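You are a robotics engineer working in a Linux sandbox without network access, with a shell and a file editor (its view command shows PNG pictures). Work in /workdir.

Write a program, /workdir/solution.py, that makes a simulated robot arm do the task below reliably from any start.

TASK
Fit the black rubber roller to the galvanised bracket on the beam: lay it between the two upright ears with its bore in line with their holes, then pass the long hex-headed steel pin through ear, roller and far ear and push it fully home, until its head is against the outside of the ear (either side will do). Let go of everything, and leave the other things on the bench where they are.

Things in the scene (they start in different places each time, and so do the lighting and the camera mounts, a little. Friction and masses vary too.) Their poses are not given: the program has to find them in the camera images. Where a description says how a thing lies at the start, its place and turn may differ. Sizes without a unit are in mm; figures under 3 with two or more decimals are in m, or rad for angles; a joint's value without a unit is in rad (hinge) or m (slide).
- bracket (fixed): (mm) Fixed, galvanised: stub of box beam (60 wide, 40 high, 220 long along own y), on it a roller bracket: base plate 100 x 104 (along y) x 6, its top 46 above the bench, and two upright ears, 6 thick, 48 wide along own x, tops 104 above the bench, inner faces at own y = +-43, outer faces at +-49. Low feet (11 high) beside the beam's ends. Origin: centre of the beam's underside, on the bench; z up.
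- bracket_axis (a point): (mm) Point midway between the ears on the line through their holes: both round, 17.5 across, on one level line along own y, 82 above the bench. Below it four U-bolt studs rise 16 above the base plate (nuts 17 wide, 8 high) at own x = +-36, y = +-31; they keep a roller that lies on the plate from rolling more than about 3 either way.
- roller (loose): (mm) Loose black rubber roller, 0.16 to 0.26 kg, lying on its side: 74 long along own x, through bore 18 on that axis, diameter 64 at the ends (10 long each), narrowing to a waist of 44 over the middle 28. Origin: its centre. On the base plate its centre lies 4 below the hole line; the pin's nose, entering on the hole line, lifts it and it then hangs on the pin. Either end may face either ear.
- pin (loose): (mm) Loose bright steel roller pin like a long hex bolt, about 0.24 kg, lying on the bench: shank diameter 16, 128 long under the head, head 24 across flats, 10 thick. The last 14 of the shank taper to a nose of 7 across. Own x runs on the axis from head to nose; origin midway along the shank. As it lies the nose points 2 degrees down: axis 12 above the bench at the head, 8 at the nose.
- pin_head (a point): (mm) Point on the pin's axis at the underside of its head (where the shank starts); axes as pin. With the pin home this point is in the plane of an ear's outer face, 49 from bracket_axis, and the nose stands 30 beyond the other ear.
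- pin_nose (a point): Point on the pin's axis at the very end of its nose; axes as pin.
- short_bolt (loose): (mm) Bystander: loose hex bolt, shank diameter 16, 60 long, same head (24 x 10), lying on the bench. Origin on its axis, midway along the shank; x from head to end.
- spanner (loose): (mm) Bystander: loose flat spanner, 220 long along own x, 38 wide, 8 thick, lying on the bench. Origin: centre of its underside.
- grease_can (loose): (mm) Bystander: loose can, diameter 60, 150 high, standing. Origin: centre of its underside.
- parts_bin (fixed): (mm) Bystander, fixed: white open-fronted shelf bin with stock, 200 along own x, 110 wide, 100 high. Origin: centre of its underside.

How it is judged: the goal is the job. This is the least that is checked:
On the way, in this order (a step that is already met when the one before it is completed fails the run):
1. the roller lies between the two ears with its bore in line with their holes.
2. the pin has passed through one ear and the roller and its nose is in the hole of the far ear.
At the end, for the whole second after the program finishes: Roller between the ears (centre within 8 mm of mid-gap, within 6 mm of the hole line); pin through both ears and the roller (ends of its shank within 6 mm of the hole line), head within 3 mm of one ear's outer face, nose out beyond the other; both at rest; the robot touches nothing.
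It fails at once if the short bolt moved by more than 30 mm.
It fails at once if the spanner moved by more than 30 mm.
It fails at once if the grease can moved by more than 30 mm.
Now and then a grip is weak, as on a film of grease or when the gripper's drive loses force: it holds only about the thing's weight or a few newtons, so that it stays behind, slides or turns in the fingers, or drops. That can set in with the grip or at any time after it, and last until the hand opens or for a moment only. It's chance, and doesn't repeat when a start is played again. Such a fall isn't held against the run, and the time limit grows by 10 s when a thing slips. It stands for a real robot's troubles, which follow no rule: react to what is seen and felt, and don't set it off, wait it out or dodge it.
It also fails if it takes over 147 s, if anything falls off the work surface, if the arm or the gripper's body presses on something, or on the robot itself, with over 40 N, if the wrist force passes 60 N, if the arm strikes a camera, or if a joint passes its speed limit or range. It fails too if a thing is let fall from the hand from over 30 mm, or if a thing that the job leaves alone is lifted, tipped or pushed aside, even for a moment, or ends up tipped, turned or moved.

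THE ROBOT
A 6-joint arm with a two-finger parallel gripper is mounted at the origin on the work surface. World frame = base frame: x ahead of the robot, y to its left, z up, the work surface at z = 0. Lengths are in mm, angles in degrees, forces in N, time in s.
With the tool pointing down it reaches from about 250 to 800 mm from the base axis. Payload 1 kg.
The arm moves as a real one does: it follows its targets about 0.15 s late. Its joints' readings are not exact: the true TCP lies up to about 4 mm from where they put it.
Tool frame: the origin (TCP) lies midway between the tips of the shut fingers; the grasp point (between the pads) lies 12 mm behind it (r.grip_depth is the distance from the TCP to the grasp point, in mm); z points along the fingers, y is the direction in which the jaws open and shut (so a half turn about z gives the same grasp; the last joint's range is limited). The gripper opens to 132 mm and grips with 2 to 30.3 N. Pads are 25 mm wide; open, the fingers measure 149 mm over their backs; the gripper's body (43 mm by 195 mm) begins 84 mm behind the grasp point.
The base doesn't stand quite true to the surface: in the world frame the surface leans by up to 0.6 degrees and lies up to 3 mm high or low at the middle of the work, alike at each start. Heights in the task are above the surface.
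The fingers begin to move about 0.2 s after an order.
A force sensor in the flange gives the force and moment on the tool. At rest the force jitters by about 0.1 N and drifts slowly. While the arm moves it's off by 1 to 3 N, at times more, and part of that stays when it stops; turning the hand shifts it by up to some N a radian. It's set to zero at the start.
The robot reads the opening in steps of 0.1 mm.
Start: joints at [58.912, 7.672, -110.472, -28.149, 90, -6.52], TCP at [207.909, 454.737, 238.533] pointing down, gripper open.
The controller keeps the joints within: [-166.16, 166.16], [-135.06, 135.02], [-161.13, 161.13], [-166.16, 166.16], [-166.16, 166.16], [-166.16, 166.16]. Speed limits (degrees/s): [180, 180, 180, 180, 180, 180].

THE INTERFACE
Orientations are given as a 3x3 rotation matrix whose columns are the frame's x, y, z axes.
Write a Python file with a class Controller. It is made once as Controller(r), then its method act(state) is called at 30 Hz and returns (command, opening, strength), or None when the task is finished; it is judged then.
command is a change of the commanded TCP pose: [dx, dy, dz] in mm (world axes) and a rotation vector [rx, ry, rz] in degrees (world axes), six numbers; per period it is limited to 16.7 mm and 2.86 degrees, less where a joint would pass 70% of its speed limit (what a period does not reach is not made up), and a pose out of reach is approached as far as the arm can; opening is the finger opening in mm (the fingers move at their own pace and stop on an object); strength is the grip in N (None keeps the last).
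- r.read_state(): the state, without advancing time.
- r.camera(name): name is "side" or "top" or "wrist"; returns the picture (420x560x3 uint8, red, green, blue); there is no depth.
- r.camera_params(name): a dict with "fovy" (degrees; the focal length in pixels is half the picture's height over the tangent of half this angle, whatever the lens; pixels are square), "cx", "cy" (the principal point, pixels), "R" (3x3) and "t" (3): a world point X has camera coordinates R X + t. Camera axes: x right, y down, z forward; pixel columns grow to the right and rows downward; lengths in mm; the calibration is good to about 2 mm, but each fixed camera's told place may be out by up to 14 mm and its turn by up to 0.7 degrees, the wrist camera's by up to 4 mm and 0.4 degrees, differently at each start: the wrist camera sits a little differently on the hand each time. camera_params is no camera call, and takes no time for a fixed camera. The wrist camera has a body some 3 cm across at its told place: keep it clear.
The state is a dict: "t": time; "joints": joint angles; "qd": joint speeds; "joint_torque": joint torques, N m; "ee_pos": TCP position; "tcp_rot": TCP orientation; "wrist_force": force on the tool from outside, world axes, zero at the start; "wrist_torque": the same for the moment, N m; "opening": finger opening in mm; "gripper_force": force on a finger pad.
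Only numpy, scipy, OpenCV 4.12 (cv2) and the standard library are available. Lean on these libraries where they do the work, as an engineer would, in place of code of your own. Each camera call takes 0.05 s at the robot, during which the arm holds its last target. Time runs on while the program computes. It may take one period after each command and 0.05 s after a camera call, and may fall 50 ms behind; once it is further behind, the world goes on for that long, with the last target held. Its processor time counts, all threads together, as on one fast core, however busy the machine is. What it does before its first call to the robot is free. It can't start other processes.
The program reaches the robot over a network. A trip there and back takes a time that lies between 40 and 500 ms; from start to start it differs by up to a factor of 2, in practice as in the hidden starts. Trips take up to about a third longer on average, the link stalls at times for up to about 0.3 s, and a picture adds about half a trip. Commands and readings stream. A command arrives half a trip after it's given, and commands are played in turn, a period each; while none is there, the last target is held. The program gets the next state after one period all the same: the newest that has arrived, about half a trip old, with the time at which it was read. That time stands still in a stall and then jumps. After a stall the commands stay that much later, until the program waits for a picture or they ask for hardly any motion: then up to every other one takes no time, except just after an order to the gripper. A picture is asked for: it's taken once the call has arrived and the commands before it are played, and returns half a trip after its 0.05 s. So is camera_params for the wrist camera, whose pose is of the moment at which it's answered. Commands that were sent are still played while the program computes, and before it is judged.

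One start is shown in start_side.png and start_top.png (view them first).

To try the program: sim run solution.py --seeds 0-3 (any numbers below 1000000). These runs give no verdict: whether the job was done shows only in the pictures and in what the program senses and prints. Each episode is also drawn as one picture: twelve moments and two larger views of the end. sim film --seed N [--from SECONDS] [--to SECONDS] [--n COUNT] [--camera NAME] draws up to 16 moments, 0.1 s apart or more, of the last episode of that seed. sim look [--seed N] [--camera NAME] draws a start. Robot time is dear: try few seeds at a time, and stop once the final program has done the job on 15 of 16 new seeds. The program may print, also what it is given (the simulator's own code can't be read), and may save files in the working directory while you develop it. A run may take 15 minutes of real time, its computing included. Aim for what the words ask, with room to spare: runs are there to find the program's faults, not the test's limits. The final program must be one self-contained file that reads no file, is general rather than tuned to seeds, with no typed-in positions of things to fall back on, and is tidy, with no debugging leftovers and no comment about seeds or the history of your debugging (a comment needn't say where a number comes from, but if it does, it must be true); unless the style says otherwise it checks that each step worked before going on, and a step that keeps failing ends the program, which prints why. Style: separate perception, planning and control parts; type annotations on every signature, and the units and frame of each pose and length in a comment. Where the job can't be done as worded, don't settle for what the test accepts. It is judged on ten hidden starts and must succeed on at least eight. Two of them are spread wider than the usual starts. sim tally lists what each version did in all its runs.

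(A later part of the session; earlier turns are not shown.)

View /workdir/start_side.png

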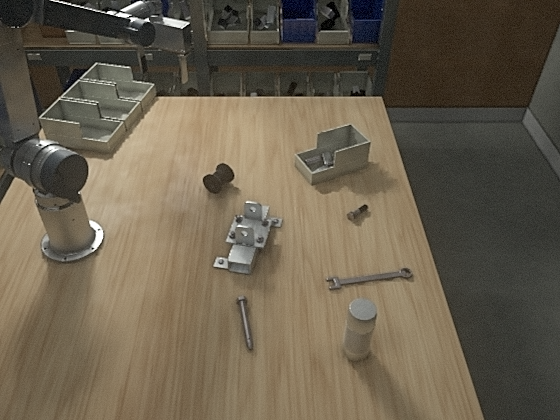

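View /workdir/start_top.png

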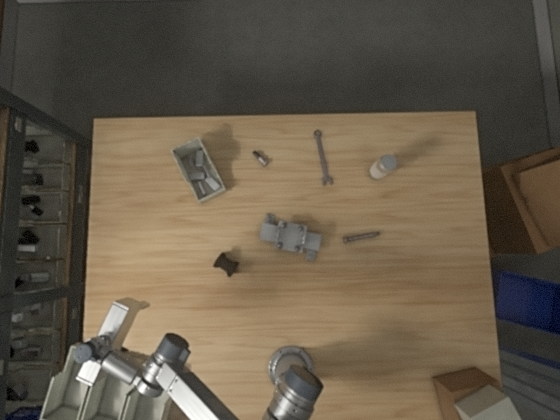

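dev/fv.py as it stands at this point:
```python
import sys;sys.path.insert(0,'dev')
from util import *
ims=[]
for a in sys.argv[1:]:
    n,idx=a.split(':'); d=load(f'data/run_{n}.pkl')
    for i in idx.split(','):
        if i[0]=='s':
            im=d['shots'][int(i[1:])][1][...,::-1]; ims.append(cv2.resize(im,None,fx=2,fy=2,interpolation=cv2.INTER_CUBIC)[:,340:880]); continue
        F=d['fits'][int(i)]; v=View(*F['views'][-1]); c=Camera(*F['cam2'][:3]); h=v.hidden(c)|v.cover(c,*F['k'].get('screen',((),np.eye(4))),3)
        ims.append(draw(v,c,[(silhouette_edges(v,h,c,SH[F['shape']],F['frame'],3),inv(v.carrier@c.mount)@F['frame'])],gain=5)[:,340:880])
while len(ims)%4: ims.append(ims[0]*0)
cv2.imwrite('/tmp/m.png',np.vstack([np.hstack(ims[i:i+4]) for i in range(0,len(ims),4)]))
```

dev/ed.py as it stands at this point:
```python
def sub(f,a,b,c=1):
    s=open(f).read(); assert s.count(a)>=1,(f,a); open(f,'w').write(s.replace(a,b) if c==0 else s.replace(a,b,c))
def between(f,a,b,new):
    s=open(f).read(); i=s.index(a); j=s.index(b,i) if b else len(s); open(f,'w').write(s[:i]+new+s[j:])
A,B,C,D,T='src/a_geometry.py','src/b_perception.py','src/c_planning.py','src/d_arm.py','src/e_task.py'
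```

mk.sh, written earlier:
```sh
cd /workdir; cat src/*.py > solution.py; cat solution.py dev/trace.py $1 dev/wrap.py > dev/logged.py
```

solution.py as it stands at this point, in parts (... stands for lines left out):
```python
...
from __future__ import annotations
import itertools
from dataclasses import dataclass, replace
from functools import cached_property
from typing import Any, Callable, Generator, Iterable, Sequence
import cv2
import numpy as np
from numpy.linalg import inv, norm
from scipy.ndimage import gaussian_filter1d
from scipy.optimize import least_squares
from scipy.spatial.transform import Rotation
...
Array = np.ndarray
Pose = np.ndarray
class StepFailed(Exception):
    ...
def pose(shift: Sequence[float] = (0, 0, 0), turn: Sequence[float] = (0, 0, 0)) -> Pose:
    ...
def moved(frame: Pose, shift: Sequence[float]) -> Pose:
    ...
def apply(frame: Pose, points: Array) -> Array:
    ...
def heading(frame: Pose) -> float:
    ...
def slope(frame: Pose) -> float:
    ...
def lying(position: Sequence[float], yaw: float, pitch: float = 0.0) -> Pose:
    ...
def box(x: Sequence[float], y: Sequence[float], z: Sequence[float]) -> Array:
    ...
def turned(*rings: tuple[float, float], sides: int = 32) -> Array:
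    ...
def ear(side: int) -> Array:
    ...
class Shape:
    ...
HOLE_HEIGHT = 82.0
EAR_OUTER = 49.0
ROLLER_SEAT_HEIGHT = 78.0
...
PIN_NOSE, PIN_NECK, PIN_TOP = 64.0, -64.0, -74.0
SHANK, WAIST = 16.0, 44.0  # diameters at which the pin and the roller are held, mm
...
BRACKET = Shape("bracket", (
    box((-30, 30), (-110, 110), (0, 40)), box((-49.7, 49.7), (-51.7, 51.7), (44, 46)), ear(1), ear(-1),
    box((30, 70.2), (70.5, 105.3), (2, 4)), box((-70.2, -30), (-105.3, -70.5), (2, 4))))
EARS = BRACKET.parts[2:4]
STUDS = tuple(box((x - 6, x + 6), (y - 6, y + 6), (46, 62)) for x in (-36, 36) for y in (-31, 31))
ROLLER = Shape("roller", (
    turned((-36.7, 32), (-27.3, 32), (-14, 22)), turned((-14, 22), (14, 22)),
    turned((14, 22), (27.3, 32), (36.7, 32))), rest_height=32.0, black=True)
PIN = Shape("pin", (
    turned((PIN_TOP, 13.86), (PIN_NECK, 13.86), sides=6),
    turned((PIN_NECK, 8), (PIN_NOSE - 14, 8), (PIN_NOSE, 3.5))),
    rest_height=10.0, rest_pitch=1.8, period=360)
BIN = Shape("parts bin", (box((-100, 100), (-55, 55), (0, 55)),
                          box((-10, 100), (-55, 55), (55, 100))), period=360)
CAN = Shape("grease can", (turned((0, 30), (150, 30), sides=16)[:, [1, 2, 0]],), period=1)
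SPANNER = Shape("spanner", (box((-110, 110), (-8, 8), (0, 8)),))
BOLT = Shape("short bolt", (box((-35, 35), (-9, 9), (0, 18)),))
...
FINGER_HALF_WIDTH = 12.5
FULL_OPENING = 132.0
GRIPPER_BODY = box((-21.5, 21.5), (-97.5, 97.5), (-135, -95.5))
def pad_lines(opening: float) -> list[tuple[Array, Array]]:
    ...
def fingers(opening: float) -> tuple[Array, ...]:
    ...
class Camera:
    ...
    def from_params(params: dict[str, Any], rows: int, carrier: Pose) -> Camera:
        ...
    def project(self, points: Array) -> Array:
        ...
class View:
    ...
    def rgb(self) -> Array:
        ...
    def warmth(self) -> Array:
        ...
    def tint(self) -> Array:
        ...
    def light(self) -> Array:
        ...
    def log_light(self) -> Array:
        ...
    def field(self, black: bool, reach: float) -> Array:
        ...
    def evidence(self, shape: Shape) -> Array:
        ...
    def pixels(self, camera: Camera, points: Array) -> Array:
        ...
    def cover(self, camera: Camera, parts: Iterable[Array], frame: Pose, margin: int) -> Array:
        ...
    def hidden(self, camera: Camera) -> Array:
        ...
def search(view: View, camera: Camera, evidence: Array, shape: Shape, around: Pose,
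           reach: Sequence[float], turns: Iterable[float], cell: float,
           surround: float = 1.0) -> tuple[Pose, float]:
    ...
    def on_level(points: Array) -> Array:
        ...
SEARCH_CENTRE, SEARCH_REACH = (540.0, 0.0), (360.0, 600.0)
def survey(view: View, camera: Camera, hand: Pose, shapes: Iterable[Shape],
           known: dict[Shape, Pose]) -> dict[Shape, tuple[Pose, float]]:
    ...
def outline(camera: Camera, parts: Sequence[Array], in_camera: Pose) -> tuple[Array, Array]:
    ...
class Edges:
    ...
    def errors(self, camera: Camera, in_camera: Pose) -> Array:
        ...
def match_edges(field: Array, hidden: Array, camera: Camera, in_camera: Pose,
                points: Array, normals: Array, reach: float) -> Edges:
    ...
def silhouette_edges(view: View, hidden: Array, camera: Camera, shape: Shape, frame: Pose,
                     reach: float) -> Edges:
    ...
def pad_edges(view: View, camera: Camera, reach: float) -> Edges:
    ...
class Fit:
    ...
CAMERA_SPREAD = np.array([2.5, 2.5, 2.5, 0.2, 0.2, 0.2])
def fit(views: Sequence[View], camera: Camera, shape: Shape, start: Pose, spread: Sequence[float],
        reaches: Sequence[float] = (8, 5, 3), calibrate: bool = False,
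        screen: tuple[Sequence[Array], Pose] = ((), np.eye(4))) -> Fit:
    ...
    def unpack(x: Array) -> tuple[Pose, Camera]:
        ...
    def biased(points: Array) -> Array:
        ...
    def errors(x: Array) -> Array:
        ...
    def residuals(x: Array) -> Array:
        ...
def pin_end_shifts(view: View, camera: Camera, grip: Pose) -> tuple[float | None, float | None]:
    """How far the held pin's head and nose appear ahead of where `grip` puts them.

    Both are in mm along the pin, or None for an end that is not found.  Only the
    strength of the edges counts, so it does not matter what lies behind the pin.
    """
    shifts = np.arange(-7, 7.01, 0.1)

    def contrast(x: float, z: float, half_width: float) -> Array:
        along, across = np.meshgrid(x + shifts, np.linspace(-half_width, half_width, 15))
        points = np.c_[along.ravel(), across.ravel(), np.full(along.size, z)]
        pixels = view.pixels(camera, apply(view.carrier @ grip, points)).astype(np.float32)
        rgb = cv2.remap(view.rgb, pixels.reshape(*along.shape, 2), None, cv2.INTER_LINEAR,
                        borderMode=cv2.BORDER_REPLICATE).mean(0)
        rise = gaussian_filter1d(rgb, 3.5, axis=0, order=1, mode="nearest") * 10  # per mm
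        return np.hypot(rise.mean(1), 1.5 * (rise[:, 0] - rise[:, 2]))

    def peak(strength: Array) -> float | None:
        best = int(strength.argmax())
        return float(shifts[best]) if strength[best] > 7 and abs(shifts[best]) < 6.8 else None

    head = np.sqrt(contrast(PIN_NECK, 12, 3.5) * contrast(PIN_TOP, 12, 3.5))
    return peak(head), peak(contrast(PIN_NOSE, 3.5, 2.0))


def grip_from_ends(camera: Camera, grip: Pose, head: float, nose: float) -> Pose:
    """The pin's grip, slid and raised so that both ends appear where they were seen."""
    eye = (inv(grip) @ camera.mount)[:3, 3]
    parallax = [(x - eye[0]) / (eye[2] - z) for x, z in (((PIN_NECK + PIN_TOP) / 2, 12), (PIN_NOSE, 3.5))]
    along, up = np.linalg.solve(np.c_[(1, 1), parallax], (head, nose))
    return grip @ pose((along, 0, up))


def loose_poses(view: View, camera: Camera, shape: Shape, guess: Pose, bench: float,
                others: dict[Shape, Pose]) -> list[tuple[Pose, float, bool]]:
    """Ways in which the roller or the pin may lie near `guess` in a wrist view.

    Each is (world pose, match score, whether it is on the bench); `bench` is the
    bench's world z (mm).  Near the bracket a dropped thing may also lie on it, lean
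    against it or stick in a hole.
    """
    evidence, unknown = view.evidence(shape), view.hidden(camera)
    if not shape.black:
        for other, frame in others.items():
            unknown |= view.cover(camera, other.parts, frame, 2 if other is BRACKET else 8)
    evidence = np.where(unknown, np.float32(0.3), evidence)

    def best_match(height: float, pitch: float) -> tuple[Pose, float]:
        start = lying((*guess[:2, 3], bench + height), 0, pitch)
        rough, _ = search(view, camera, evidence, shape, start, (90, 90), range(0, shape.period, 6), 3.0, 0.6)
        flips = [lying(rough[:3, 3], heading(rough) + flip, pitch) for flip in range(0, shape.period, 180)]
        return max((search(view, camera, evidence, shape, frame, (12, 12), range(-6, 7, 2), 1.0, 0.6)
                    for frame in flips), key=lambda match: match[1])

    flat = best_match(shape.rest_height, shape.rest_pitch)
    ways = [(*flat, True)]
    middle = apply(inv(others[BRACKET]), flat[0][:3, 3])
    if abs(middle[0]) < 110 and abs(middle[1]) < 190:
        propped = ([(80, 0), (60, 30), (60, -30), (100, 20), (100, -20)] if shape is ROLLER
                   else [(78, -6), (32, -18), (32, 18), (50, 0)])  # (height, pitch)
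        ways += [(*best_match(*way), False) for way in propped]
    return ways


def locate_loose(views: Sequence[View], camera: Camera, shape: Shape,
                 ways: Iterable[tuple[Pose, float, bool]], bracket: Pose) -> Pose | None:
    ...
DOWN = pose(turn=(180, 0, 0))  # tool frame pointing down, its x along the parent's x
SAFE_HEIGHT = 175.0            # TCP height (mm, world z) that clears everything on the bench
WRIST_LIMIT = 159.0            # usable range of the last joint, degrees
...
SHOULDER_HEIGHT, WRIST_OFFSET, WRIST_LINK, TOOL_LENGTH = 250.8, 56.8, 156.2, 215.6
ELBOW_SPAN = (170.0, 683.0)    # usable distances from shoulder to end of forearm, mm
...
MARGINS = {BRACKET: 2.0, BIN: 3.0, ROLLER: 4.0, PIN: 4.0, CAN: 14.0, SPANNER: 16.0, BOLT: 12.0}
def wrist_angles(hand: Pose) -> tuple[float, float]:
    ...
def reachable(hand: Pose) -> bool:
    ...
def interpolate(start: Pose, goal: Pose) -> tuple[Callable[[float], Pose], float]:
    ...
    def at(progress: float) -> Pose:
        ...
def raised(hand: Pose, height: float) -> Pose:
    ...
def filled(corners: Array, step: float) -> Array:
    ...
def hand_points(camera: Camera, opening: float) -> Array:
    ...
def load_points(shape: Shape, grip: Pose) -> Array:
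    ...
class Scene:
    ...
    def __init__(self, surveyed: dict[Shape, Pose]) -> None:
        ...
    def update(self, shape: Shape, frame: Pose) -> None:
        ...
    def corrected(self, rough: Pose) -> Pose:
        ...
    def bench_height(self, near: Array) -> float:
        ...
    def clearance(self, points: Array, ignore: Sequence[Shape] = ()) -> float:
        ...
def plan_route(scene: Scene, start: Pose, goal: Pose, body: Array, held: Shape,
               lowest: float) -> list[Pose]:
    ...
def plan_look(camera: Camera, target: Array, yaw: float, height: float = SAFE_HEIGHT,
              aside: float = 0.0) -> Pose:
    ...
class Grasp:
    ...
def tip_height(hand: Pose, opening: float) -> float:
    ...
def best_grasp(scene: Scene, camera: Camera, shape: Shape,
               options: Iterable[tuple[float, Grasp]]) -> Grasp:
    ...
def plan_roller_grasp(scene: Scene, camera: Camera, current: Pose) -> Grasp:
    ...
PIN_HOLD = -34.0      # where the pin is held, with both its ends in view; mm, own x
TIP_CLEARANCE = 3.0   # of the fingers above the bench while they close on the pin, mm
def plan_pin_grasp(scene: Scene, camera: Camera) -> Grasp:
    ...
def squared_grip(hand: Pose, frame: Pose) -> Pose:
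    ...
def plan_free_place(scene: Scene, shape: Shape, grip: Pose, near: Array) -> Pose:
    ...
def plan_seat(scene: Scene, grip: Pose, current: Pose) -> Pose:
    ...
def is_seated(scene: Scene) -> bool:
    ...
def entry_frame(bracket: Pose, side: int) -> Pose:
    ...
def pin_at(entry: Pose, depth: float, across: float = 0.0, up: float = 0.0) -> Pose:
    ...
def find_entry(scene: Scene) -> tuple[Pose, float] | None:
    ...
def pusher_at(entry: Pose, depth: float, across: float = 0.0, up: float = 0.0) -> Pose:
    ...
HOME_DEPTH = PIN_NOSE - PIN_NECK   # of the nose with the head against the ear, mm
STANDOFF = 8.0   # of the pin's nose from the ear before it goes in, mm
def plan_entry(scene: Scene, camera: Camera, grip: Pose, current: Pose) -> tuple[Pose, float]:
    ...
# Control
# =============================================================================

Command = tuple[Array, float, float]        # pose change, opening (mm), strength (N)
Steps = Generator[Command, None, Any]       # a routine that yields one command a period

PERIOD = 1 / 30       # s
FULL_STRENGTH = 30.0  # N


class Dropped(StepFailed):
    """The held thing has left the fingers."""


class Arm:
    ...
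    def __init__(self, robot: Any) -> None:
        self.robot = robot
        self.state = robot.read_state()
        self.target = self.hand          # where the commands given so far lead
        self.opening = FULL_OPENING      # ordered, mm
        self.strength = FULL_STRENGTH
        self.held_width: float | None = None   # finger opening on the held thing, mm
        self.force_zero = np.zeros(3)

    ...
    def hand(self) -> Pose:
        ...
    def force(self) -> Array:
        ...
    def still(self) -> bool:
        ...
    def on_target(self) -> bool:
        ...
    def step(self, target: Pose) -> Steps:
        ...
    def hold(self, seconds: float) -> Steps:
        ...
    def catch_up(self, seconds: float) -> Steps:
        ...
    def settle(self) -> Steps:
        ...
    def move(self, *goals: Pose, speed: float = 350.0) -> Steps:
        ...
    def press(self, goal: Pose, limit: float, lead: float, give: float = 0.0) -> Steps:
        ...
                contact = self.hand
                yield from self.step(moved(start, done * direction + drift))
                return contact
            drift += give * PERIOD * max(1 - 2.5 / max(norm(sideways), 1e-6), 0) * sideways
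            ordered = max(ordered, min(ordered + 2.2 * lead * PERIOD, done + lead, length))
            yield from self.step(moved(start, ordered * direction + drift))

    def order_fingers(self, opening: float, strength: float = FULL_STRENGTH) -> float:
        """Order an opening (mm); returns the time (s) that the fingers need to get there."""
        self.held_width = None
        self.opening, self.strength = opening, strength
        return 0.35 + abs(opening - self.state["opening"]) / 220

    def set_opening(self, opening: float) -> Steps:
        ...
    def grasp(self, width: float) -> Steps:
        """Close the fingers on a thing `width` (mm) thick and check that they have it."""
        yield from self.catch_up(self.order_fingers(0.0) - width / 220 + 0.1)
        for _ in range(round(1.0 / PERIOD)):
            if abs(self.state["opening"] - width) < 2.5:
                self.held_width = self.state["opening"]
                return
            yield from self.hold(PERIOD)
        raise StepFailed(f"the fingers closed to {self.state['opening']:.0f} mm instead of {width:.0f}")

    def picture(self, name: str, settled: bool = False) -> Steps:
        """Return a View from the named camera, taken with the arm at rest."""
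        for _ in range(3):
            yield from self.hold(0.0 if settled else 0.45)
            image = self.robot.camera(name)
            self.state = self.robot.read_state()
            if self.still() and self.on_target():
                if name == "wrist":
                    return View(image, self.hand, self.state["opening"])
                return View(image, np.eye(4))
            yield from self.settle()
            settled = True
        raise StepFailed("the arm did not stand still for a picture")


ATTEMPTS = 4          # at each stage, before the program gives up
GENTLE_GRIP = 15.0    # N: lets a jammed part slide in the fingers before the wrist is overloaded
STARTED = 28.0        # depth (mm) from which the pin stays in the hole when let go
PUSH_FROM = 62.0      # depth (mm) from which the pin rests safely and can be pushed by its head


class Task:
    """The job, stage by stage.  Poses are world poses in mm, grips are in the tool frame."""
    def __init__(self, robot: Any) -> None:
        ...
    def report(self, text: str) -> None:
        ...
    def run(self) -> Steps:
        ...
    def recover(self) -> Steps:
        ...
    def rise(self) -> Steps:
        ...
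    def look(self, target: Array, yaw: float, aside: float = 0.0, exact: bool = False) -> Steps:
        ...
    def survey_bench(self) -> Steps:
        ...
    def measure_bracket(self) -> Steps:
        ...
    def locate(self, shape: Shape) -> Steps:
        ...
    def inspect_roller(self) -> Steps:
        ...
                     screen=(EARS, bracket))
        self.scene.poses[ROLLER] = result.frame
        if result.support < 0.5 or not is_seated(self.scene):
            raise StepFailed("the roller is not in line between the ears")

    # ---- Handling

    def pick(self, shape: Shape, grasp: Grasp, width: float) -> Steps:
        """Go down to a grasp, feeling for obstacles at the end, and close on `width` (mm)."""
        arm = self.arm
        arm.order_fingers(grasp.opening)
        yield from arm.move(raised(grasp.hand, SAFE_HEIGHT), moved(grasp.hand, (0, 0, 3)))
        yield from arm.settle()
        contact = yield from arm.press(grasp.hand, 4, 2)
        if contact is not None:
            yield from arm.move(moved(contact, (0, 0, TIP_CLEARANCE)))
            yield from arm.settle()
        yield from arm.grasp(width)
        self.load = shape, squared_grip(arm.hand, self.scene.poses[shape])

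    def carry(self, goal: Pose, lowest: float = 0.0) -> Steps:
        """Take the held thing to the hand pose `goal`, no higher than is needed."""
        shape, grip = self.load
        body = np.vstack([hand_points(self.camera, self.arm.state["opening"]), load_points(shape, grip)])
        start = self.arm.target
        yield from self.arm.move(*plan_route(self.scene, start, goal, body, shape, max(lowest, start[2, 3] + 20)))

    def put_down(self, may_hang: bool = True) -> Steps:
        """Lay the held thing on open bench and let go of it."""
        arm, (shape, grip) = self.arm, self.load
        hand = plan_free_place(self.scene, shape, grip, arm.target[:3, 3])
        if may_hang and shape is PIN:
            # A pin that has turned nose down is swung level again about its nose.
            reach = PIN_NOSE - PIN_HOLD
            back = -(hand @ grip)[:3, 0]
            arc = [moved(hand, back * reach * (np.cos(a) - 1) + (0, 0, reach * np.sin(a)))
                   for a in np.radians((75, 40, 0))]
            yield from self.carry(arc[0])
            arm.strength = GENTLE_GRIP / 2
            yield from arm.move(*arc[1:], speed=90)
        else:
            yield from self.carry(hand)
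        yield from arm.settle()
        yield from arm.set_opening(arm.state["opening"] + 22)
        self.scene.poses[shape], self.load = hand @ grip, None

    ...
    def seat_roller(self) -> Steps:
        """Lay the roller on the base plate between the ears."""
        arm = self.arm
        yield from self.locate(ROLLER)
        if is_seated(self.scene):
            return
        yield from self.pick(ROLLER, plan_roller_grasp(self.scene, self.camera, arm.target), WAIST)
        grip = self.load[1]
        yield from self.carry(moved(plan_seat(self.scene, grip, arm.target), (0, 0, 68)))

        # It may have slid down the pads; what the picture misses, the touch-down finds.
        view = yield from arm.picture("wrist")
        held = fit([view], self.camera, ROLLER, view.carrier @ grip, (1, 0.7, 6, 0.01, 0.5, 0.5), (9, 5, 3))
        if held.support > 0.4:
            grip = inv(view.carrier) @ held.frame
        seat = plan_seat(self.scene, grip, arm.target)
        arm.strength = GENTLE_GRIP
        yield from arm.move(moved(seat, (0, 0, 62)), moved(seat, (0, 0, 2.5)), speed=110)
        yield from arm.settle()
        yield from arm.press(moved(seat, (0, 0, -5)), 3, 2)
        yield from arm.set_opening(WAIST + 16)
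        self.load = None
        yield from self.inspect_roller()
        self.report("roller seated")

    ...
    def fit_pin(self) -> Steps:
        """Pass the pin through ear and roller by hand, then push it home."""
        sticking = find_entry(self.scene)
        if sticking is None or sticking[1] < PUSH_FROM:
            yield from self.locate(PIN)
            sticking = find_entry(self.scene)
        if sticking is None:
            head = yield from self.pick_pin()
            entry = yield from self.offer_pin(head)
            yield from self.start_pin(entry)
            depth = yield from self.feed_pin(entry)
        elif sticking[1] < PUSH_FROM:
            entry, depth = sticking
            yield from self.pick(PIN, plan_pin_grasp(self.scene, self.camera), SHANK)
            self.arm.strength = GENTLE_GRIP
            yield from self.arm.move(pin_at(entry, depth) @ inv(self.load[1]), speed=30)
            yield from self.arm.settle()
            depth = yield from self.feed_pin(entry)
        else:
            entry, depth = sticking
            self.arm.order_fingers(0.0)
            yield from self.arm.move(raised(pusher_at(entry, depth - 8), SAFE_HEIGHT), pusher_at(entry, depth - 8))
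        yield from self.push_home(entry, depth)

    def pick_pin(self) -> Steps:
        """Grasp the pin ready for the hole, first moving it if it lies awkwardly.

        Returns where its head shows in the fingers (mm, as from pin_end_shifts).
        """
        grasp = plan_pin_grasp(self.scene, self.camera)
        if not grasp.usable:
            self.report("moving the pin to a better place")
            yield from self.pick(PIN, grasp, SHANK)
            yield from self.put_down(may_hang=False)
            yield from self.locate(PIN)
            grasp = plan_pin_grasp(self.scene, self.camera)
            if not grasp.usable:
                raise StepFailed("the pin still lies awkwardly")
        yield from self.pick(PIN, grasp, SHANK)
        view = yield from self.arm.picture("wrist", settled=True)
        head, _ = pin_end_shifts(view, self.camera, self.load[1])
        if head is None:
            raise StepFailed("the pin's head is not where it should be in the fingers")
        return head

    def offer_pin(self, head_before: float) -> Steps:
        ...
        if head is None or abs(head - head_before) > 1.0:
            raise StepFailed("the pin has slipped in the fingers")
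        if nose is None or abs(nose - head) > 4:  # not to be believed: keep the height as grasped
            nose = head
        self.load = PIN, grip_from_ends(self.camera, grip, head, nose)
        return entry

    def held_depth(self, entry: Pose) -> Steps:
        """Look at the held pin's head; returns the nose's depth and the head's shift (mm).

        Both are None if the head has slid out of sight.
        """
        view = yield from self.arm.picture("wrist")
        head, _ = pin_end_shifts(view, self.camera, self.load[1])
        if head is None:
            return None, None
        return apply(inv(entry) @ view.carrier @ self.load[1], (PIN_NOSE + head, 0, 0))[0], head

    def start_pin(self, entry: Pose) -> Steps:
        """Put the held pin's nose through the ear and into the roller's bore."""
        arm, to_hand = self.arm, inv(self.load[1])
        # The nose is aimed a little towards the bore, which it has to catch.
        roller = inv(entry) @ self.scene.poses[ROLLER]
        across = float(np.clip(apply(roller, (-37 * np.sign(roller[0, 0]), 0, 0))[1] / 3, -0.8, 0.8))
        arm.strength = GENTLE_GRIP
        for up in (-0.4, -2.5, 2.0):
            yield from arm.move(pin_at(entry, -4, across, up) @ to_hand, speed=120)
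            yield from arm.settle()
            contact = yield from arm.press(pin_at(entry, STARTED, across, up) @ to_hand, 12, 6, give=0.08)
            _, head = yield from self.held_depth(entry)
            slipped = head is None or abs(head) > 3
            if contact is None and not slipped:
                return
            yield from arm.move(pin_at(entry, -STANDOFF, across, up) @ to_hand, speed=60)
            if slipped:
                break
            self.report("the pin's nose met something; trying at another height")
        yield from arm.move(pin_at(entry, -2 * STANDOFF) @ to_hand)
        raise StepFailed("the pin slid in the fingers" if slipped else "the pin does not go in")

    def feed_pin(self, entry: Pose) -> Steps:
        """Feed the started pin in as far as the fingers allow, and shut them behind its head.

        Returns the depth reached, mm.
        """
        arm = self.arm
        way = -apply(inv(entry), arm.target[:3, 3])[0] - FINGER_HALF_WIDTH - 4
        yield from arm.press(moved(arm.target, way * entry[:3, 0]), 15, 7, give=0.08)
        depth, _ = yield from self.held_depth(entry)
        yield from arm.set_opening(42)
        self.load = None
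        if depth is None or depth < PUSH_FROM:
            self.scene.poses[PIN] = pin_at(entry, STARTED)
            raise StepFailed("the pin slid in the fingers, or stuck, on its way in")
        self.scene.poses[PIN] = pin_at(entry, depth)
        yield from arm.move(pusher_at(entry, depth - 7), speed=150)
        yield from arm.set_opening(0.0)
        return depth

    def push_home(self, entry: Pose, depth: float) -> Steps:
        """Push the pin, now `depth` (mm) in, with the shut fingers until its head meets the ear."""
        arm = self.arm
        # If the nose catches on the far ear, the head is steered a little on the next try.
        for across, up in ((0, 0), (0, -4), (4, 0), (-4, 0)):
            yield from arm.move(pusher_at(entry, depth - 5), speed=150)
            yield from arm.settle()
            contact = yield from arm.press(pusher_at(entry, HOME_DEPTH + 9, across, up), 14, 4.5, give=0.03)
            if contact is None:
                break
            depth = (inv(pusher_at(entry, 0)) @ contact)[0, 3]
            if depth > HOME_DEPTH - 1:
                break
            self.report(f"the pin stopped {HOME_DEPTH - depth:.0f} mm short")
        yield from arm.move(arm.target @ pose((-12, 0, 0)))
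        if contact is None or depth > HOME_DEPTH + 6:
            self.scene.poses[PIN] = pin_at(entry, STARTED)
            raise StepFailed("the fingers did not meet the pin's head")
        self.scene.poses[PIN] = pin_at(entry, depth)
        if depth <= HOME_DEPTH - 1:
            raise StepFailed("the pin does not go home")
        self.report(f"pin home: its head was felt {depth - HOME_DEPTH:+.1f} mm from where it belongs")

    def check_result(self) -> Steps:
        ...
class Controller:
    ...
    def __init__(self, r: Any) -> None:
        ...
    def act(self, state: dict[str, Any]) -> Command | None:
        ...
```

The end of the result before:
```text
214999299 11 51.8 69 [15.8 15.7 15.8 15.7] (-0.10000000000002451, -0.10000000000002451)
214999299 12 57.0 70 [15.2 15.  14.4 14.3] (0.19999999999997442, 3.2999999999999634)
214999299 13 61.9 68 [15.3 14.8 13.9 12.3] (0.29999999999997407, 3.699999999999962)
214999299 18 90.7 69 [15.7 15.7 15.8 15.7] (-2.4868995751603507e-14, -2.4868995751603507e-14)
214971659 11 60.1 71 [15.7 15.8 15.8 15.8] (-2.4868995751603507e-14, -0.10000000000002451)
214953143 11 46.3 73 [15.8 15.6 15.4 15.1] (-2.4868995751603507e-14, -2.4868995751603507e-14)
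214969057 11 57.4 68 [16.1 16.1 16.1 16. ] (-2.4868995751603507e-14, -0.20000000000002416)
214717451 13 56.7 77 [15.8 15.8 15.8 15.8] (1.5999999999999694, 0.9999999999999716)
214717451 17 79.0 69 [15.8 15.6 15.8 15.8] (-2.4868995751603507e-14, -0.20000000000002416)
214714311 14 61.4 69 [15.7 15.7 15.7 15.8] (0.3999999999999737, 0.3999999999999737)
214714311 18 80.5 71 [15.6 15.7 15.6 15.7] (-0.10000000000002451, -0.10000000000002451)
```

```bash
cd /workdir; rm /tmp/m.png; python3 dev/fv.py 214953143:s10,s11 214969057:s10,s11
```

View /tmp/m.png

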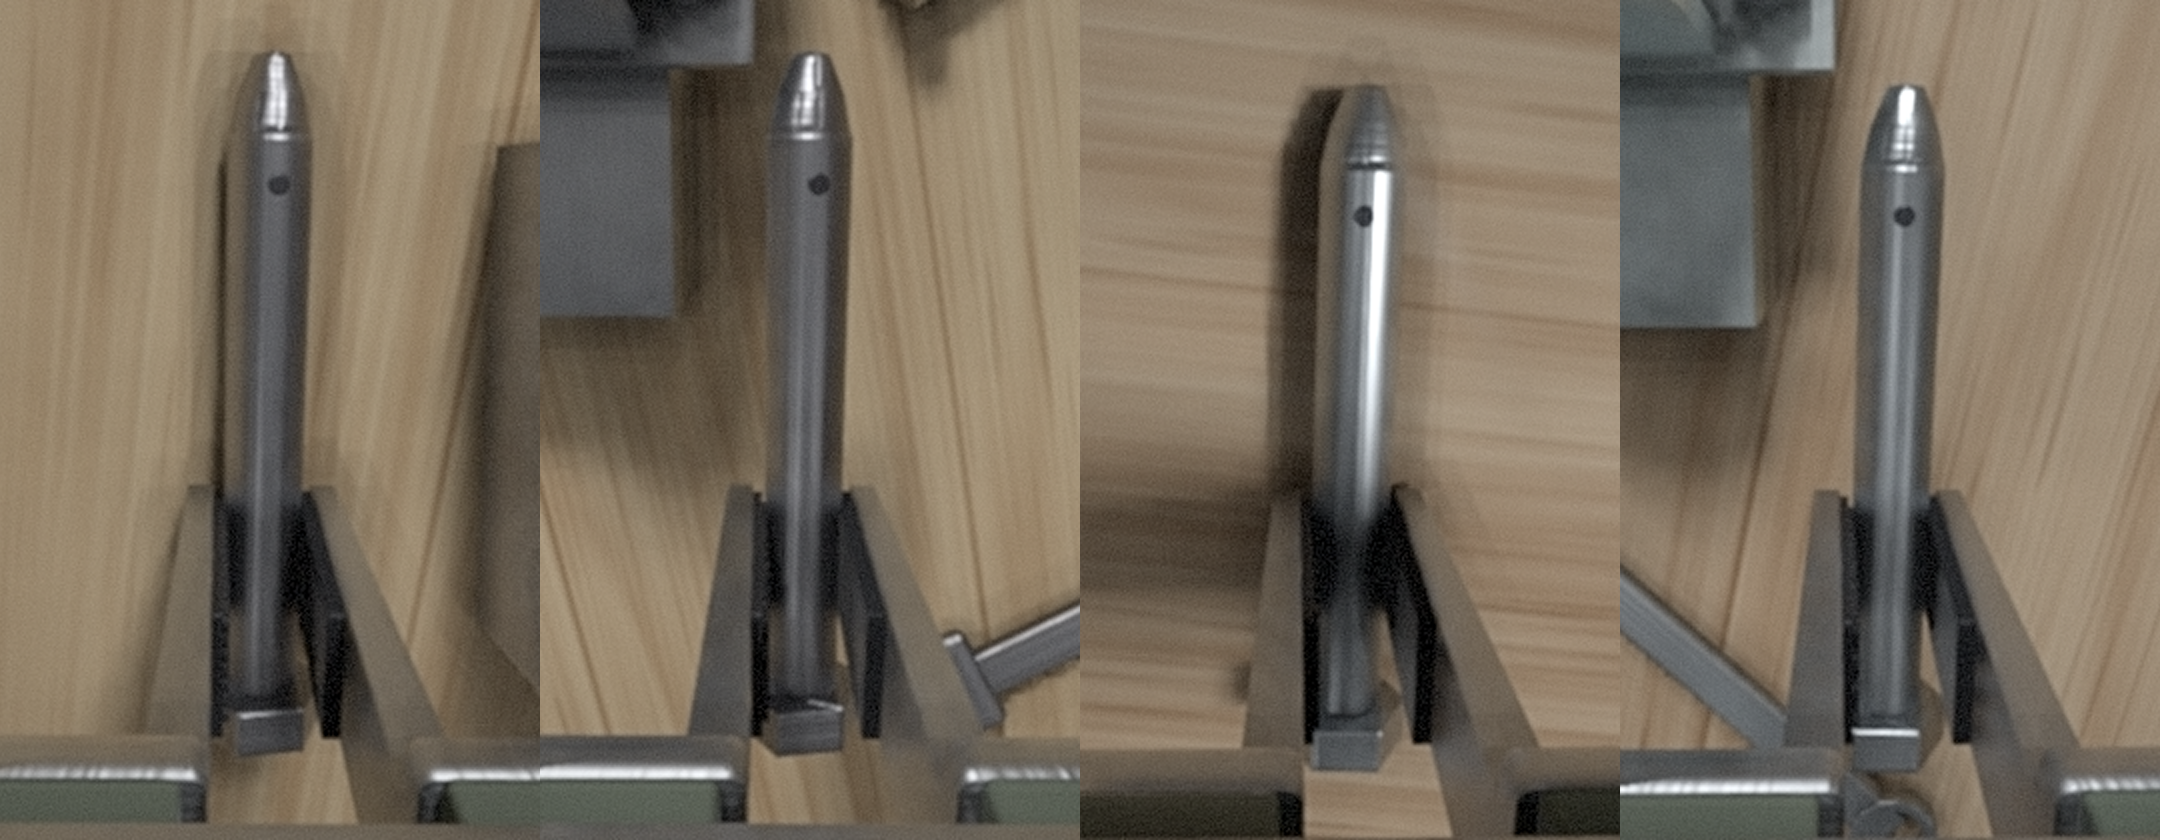

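```bash
cd /workdir; python3 - <<'E'
import sys;sys.path.insert(0,'dev')
from ed import *
sub(B,'shifts = np.arange(-7, 7.01, 0.1)','shifts = np.arange(-9, 9.01, 0.1)');sub(B,'abs(shifts[best]) < 6.8','abs(shifts[best]) < 8.8')
between(B,'def grip_from_ends(','def loose_poses(','''def grip_from_ends(camera: Camera, grip: Pose, head: float, nose: float) -> Pose:
    """The pin's grip, slid and raised in the light of its ends' shifts (mm)."""
    eye = (inv(grip) @ camera.mount)[:3, 3]
    ends = (((PIN_NECK + PIN_TOP) / 2, 12), (PIN_NOSE, 3.5))
    at_head, at_nose = ((x - eye[0]) / (eye[2] - z) for x, z in ends)
    # The height as grasped is about as well known as the one seen, so they are averaged.
    up = 0.5 * (nose - head) / (at_nose - at_head)
    return grip @ pose(((head + nose - up * (at_head + at_nose)) / 2, 0, up))


''')
sub(D,'FULL_STRENGTH = 30.0  # N','GRIP_STRENGTH = 22.0  # N: firm, yet a jammed part slides before the wrist is overloaded')
sub(D,'def order_fingers(self, opening: float, strength: float = FULL_STRENGTH)','def order_fingers(self, opening: float)')
sub(D,'self.opening, self.strength = opening, strength','self.opening = opening');sub(D,'FULL_STRENGTH','GRIP_STRENGTH')
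between(D,'        yield from self.catch_up(self.order_fingers(0.0)','    def picture(','''        self.strength = GRIP_STRENGTH
        yield from self.catch_up(self.order_fingers(0.0) - width / 220 + 0.1)
        for _ in range(round(1.0 / PERIOD)):
            opening, force = self.state["opening"], self.state["gripper_force"]
            if abs(opening - width) < 2.5 and force > GRIP_STRENGTH / 2:
                self.held_width = opening
                return
            yield from self.hold(PERIOD)
        raise StepFailed(f"the fingers closed to {opening:.0f} mm with {force:.0f} N on {width:.0f} mm")

''')
s=open(T).read(); s=''.join(l for l in s.splitlines(True) if not (l.strip() in ('arm.strength = GENTLE_GRIP','self.arm.strength = GENTLE_GRIP') or l.startswith('GENTLE_GRIP'))); open(T,'w').write(s)
between(T,'            # A pin that has turned','        else:\n            yield from self.carry(hand)','''            # A pin that has turned nose down is swung level again about its nose, in a light grip.
            reach, ahead = PIN_NOSE - PIN_NECK - FINGER_HALF_WIDTH, (hand @ grip)[:3, 0]
            arc = [moved(hand, reach * (ahead * (1 - np.cos(a)) + (0, 0, np.sin(a))))
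                   for a in np.radians((75, 40, 0))]
            yield from self.carry(arc[0])
            arm.strength = GRIP_STRENGTH / 2
            yield from arm.move(*arc[1:], speed=110)
''')
between(T,'    def pick(','    def carry(','''    def pick(self, shape: Shape, grasp: Grasp, width: float) -> Steps:
        """Go down to a grasp and close on `width` (mm)."""
        arm = self.arm
        arm.order_fingers(grasp.opening)
        tips = tip_height(grasp.hand, grasp.opening) - self.scene.bench_height(grasp.hand[:3, 3])
        feel = not 9 < tips < 20  # the tips come close to the bench, or the thing lies on something
        yield from arm.move(raised(grasp.hand, SAFE_HEIGHT), moved(grasp.hand, (0, 0, 3 * feel)))
        yield from arm.settle()
        contact = (yield from arm.press(grasp.hand, 4, 2)) if feel else None
        if contact is not None:
            yield from arm.move(moved(contact, (0, 0, TIP_CLEARANCE)))
            yield from arm.settle()
        yield from arm.grasp(width)
        self.load = shape, squared_grip(arm.hand, self.scene.poses[shape])

''')
sub(T,'''    def carry(self, goal: Pose, lowest: float = 0.0) -> Steps:''','''    def carry(self, goal: Pose) -> Steps:''')
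sub(T,'''        start = self.arm.target
        yield from self.arm.move(*plan_route(self.scene, start, goal, body, shape, max(lowest, start[2, 3] + 20)))''','''        start = self.arm.target
        lowest = self.scene.bench_height(start[:3, 3]) + 35
        yield from self.arm.move(*plan_route(self.scene, start, goal, body, shape, lowest))''')
sub(T,'''            head = yield from self.pick_pin()
            entry = yield from self.offer_pin(head)''','''            ends = yield from self.pick_pin()
            entry = yield from self.offer_pin(ends)''')
sub(T,'''Grasp the pin ready for the hole, first moving it if it lies awkwardly.

        Returns where its head shows in the fingers (mm, as from pin_end_shifts).''','''Lift the pin ready for the hole, first moving it if it lies awkwardly.

        Returns where its head and nose show in the fingers (mm, as from pin_end_shifts).''')
between(T,'''        view = yield from self.arm.picture("wrist", settled=True)
        head, _ =''','    def held_depth(','''        arm, grasped = self.arm, self.arm.target
        yield from arm.move(moved(grasped, (0, 0, 32)))
        view = yield from arm.picture("wrist")
        head, nose = pin_end_shifts(view, self.camera, self.load[1])
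        if head is None or nose is None or abs(nose - head) > 5.5:
            yield from arm.move(moved(grasped, (0, 0, 1.5)), speed=60)
            yield from arm.set_opening(grasp.opening)
            self.load = None
            raise StepFailed("the pin did not come up level")
        return head, nose

    def offer_pin(self, ends_before: tuple[float, float]) -> Steps:
        """Bring the pin beside an ear and measure how it is held; returns the entry frame."""
        grip = self.load[1]
        entry, across = plan_entry(self.scene, self.camera, grip, self.arm.target)
        yield from self.carry(pin_at(entry, -STANDOFF, across) @ inv(grip))
        view = yield from self.arm.picture("wrist")
        head, nose = pin_end_shifts(view, self.camera, grip)
        if across == 0:  # seen against the beam, the nose cannot be made out reliably
            nose = ends_before[1]
        if head is None or nose is None or abs(head - ends_before[0]) > 2 or abs(nose - ends_before[1]) > 3:
            raise StepFailed("the pin has slipped in the fingers")
        self.load = PIN, grip_from_ends(self.camera, grip, head, nose)
        return entry

''')
between(T,'    def start_pin(','    def feed_pin(','''    def start_pin(self, entry: Pose) -> Steps:
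        """Put the held pin's nose through the ear and into the roller's bore."""
        arm, grip = self.arm, self.load[1]
        # The nose is aimed a little towards the bore, which it has to catch.
        roller = inv(entry) @ self.scene.poses[ROLLER]
        across = float(np.clip(apply(roller, (-37 * np.sign(roller[0, 0]), 0, 0))[1] / 3, -0.8, 0.8))
        pivot = pose((inv(grip)[0, 3], 0, 0))
        droop = 0.0  # degrees by which the pin is taken to have turned nose down in the fingers
        for _ in range(4):
            to_hand = inv(grip @ pivot @ pose(turn=(0, droop, 0)) @ inv(pivot))
            yield from arm.move(pin_at(entry, -4, across, -0.4) @ to_hand, speed=120)
            yield from arm.settle()
            contact = yield from arm.press(pin_at(entry, STARTED, across, -0.4) @ to_hand, 12, 6, give=0.08)
            depth, head = yield from self.held_depth(entry)
            slipped = head is None or abs(head) > 3
            if contact is None and not slipped:
                return
            yield from arm.move(pin_at(entry, -STANDOFF, across, -0.4) @ to_hand, speed=60)
            if slipped:
                break
            # A nose that meets the ear has drooped; one that meets the roller is above the bore.
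            self.report(f"the pin's nose met the {'ear' if depth < 7 else 'roller'}; aiming again")
            droop += 4.5 if depth < 7 else -1.3
        yield from arm.move(pin_at(entry, -2 * STANDOFF) @ to_hand)
        raise StepFailed("the pin slid in the fingers" if slipped else "the pin does not go in")

''')
sub(T,'14, 4.5, give=0.03','14, 5.5, give=0.03');sub(T,'HOME_DEPTH - 1:','HOME_DEPTH - 2:',0)
sub(T,'''        yield from arm.set_opening(0.0)''','''        yield from arm.set_opening(0.0)''')
E
sh dev/mk.sh; sim run dev/logged.py --seeds 8-11
```

```text
seed 8: ran (98.9 s, 0.85 s of it while the program computed)
  peaks (forces smoothed over 0.04 s; joint_speed as a share of its limit): {'wrist_N': 25.69, 'joint_speed': 0.43}
  printed:
          fit bracket 3 [431.8  169.09  -4.36] moved [ 0.44  3.07 -4.36] yaw 12.1 pitch 0.5 sup 0.99
          fit roller 2 [505.44 354.13  23.38] moved [ 3.08  0.67 -4.26] yaw 114.6 pitch 0.0 sup 0.89
          fit roller 1 [432.77 169.01 142.18] moved [-0.83 -0.1   0.71] yaw 102.0 pitch 0.6 sup 1.00
          press 26.1-28.1 gf 22 hit off goal [-0.13  0.25  3.56] F [-0.7 -1.9  4.4]
          fit roller 1 [432.25 169.51  72.36] moved [ 0.14  0.11 -1.27] yaw 102.1 pitch 0.1 sup 1.00
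     31.4 s  roller seated
          fit pin 2 [ 561.92 -399.1     6.26] moved [0.62 0.21 2.25] yaw -132.7 pitch 1.8 sup 0.89
          press 40.3-41.8 gf 4 hit off goal [-0.05  0.05  0.62] F [ 1.  -7.9  8.2]
          ends [1.3, -8.7] grip [34.45 -0.   -6.4 ]
     47.7 s  fitting the pin failed: the pin did not come up level
          fit pin 2 [ 560.22 -398.49    7.07] moved [0.07 0.49 0.84] yaw -132.1 pitch 1.8 sup 0.88
          press 56.0-57.7 gf 0 free off goal [-0.14 -0.12  0.39] F [ 0.1  0.4 -0.1]
          ends [1.3, 2.7] grip [34.15 -0.   -6.66]
          ends [1.9, 2.1] grip [34.15 -0.   -6.66]
          press 68.9-73.4 gf 22 free off goal [-0.27  0.11  0.05] F [-0.3 -0.2 -0.1] [-0.3 -0.2  0.1] [-0.8 -0.  -0.7] [-0.8  0.5 -0.6]
          ends [-0.2, -8.6] grip [36.18 -0.   -6.7 ]
          press 74.6-81.2 gf 22 free off goal [-0.31  0.01  0.34] F [-0.5  0.2 -0.8] [-1.4  0.1 -1.6] [-2.1  0.2 -2.8] [-2.  -0.  -3.3]
          ends [-0.5, None] grip [36.18 -0.   -6.7 ]
          press 86.3-94.2 gf 7 hit off goal [-9.5   0.13  0.29] F [-3.3 -0.2 -1.4] [-2.8 -1.6 -0.9] [-2.9 -1.7 -0.1] [-14.7  -3.5  -0.2]
     94.5 s  pin home: its head was felt -0.5 mm from where it belongs
          fit roller 1 [431.55 174.93  74.  ] moved [ 5.58 -0.32  0.38] yaw 102.4 pitch 0.2 sup 0.95
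     97.2 s  done
    saved data/run_215227220.pkl
seed 9: ran (86.51 s, 0.62 s of it while the program computed)
  peaks (forces smoothed over 0.04 s; joint_speed as a share of its limit): {'wrist_N': 14.93, 'joint_speed': 0.46}
  printed:
          fit bracket 3 [623.85  43.51  -4.3 ] moved [-4.27 -0.11 -4.3 ] yaw 11.6 pitch 0.4 sup 0.98
          fit roller 2 [395.9  253.81  26.84] moved [ 1.15  0.61 -0.86] yaw 60.5 pitch 0.1 sup 0.83
          fit roller 1 [624.23  44.24 141.  ] moved [ 0.37 -0.05 -0.68] yaw 101.7 pitch 0.6 sup 1.00
          press 28.4-30.4 gf 22 hit off goal [0.   0.15 4.07] F [-1.1 -4.2  7. ]
          fit roller 1 [625.22  43.74  73.16] moved [-0.09 -0.78 -0.53] yaw 101.6 pitch 0.4 sup 0.77
     33.9 s  roller seated
          fit pin 2 [ 352.91 -369.84    8.76] moved [2.96 1.28 3.5 ] yaw 148.3 pitch 1.7 sup 0.78
          press 42.8-44.2 gf 0 free off goal [ 0.33 -0.06  0.4 ] F [-0.3 -0.2 -0.2]
          ends [-1.2, -0.0] grip [33.64 -0.   -5.85]
          ends [-1.1, -0.1] grip [33.64 -0.   -5.85]
          press 54.7-59.5 gf 22 free off goal [-0.25 -0.12 -0.38] F [-0.   0.2 -0. ] [-0.   0.1  0.2] [-0.8  0.2 -0.5] [-0.7  0.1 -0.6]
          ends [-0.4, None] grip [33.22 -0.   -6.39]
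          press 60.9-67.5 gf 22 free off goal [-0.3  -0.38 -0.35] F [-0.7  0.1 -0.9] [-0.6  0.4 -0.5] [-1.6  1.  -2.3] [-2.2  0.9 -2.7]
          ends [-0.6, None] grip [33.22 -0.   -6.39]
          press 72.9-81.9 gf 7 hit off goal [-7.9  -0.12 -0.19] F [-1.8 -0.3 -0.1] [-3.6  0.3 -2. ] [-3.8  0.4 -0.5] [-14.8  -1.4   3.4]
     82.2 s  pin home: its head was felt +1.1 mm from where it belongs
          fit roller 1 [625.73  37.7   74.28] moved [-6.11 -0.06  0.58] yaw 101.5 pitch -0.1 sup 0.84
     84.8 s  done
    saved data/run_215219223.pkl
seed 10: ran (85.17 s, 0.68 s of it while the program computed)
  peaks (forces smoothed over 0.04 s; joint_speed as a share of its limit): {'wrist_N': 16.11, 'joint_speed': 0.61}
  printed:
          fit bracket 3 [574.86   2.59  -3.5 ] moved [-1.29 -2.48 -3.5 ] yaw 166.5 pitch -0.4 sup 0.99
          fit roller 2 [ 393.62 -357.97   31.88] moved [ 0.06 -1.21  3.38] yaw 138.7 pitch -0.1 sup 1.00
          fit roller 1 [575.     2.25 141.46] moved [ 0.83 -0.1  -0.86] yaw -103.5 pitch -0.1 sup 0.59
          press 28.3-30.1 gf 22 hit off goal [ 0.47 -0.04  3.8 ] F [-0.9  2.2  4.2]
          fit roller 1 [576.59   4.2   73.19] moved [-1.62  0.82 -1.29] yaw -103.3 pitch -0.1 sup 0.92
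     33.5 s  roller seated
          fit pin 2 [438.71 319.08   3.63] moved [ 0.35  0.99 -3.57] yaw 167.8 pitch 1.7 sup 0.89
          press 44.1-45.3 gf 0 free off goal [0.57 0.05 0.33] F [-0.  -0.4 -0.2]
          ends [-2.1, -2.5] grip [33.74 -0.   -7.43]
          ends [-1.9, -3.2] grip [33.74 -0.   -7.43]
          press 56.1-60.6 gf 22 free off goal [-0.29  0.6  -0.31] F [-0.3  0.  -0. ] [-0.6  0.3 -0.1] [-1.6  0.3  0. ] [-1.   0.6 -0. ]
          ends [0.1, None] grip [30.96 -0.   -6.83]
          press 61.8-67.3 gf 22 free off goal [-0.41  0.19 -0.31] F [-1.   0.9  0.6] [-1.1  1.9  0.9] [-1.5  1.4  1.7] [-0.8  0.5  0.1]
          ends [-0.4, None] grip [30.96 -0.   -6.83]
          press 72.4-80.7 gf 7 hit off goal [-9.53 -0.03 -0.2 ] F [-2.1  0.1 -0.4] [-3.2 -1.  -1.6] [-3.6 -2.6 -0.6] [-15.4   0.5   2.5]
     81.0 s  pin home: its head was felt -0.5 mm from where it belongs
          fit roller 1 [576.64   7.91  74.72] moved [-5.23 -0.01  0.25] yaw -103.3 pitch -0.4 sup 0.93
     83.6 s  done
    saved data/run_215217067.pkl
seed 11: ran (78.12 s, 0.72 s of it while the program computed)
  peaks (forces smoothed over 0.04 s; joint_speed as a share of its limit): {'wrist_N': 15.56, 'joint_speed': 0.43}
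  printed:
          fit bracket 3 [616.7  -65.82  -3.12] moved [ 1.73 -4.35 -3.12] yaw 161.7 pitch -0.3 sup 0.99
          fit roller 2 [365.44 385.43  25.98] moved [ 3.2   1.53 -2.89] yaw 15.9 pitch 0.1 sup 0.96
          fit roller 1 [616.66 -66.75 141.92] moved [ 1.65 -0.04 -0.89] yaw -108.3 pitch 0.0 sup 0.56
          press 31.7-33.3 gf 22 hit off goal [ 0.38 -0.44  4.15] F [0.  2.8 4.8]
          fit roller 1 [617.71 -64.23  74.35] moved [-1.56  0.09 -0.52] yaw -108.4 pitch -0.2 sup 0.84
     36.4 s  roller seated
          fit pin 2 [ 453.31 -335.48    8.64] moved [1.88 0.22 2.31] yaw -13.5 pitch 1.8 sup 0.91
          press 43.5-44.7 gf 0 free off goal [0.15 0.21 0.34] F [-0.1  0.6  0.3]
          ends [-0.8, -0.4] grip [33.84 -0.   -7.15]
          ends [-0.4, -1.0] grip [33.84 -0.   -7.15]
          press 52.2-56.3 gf 22 free off goal [-0.28 -0.04  0.14] F [-0.7  0.5  0.5] [-1.   0.7  0.9] [-0.9  1.   0.4] [-1.1  0.9 -0.1]
          ends [0.4, -8.4] grip [33.03 -0.   -6.86]
          press 57.3-62.5 gf 22 free off goal [-0.37 -0.08  0.  ] F [-1.4  0.3  0.2] [-1.   0.5 -0.5] [-1.9  0.8 -1.3] [-1.8  0.6 -2.1]
          ends [0.3, 4.6] grip [33.03 -0.   -6.86]
          press 67.1-73.8 gf 7 hit off goal [-9.53 -0.02 -0.01] F [-1.6 -0.6 -0.2] [-2.6  1.  -1.3] [-2.4  0.3 -1.2] [-14.9   4.6   2.1]
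     74.1 s  pin home: its head was felt -0.5 mm from where it belongs
          fit roller 1 [618.65 -60.91  75.33] moved [-5.01 -0.06  0.47] yaw -108.7 pitch -0.3 sup 0.92
     76.5 s  done
    saved data/run_215210231.pkl
seed 8 drawn, picture: /workdir/pics/film_17_8.png
seed 9 drawn, picture: /workdir/pics/film_17_9.png
seed 10 drawn, picture: /workdir/pics/film_17_10.png
seed 11 drawn, picture: /workdir/pics/film_17_11.png
4 run
```

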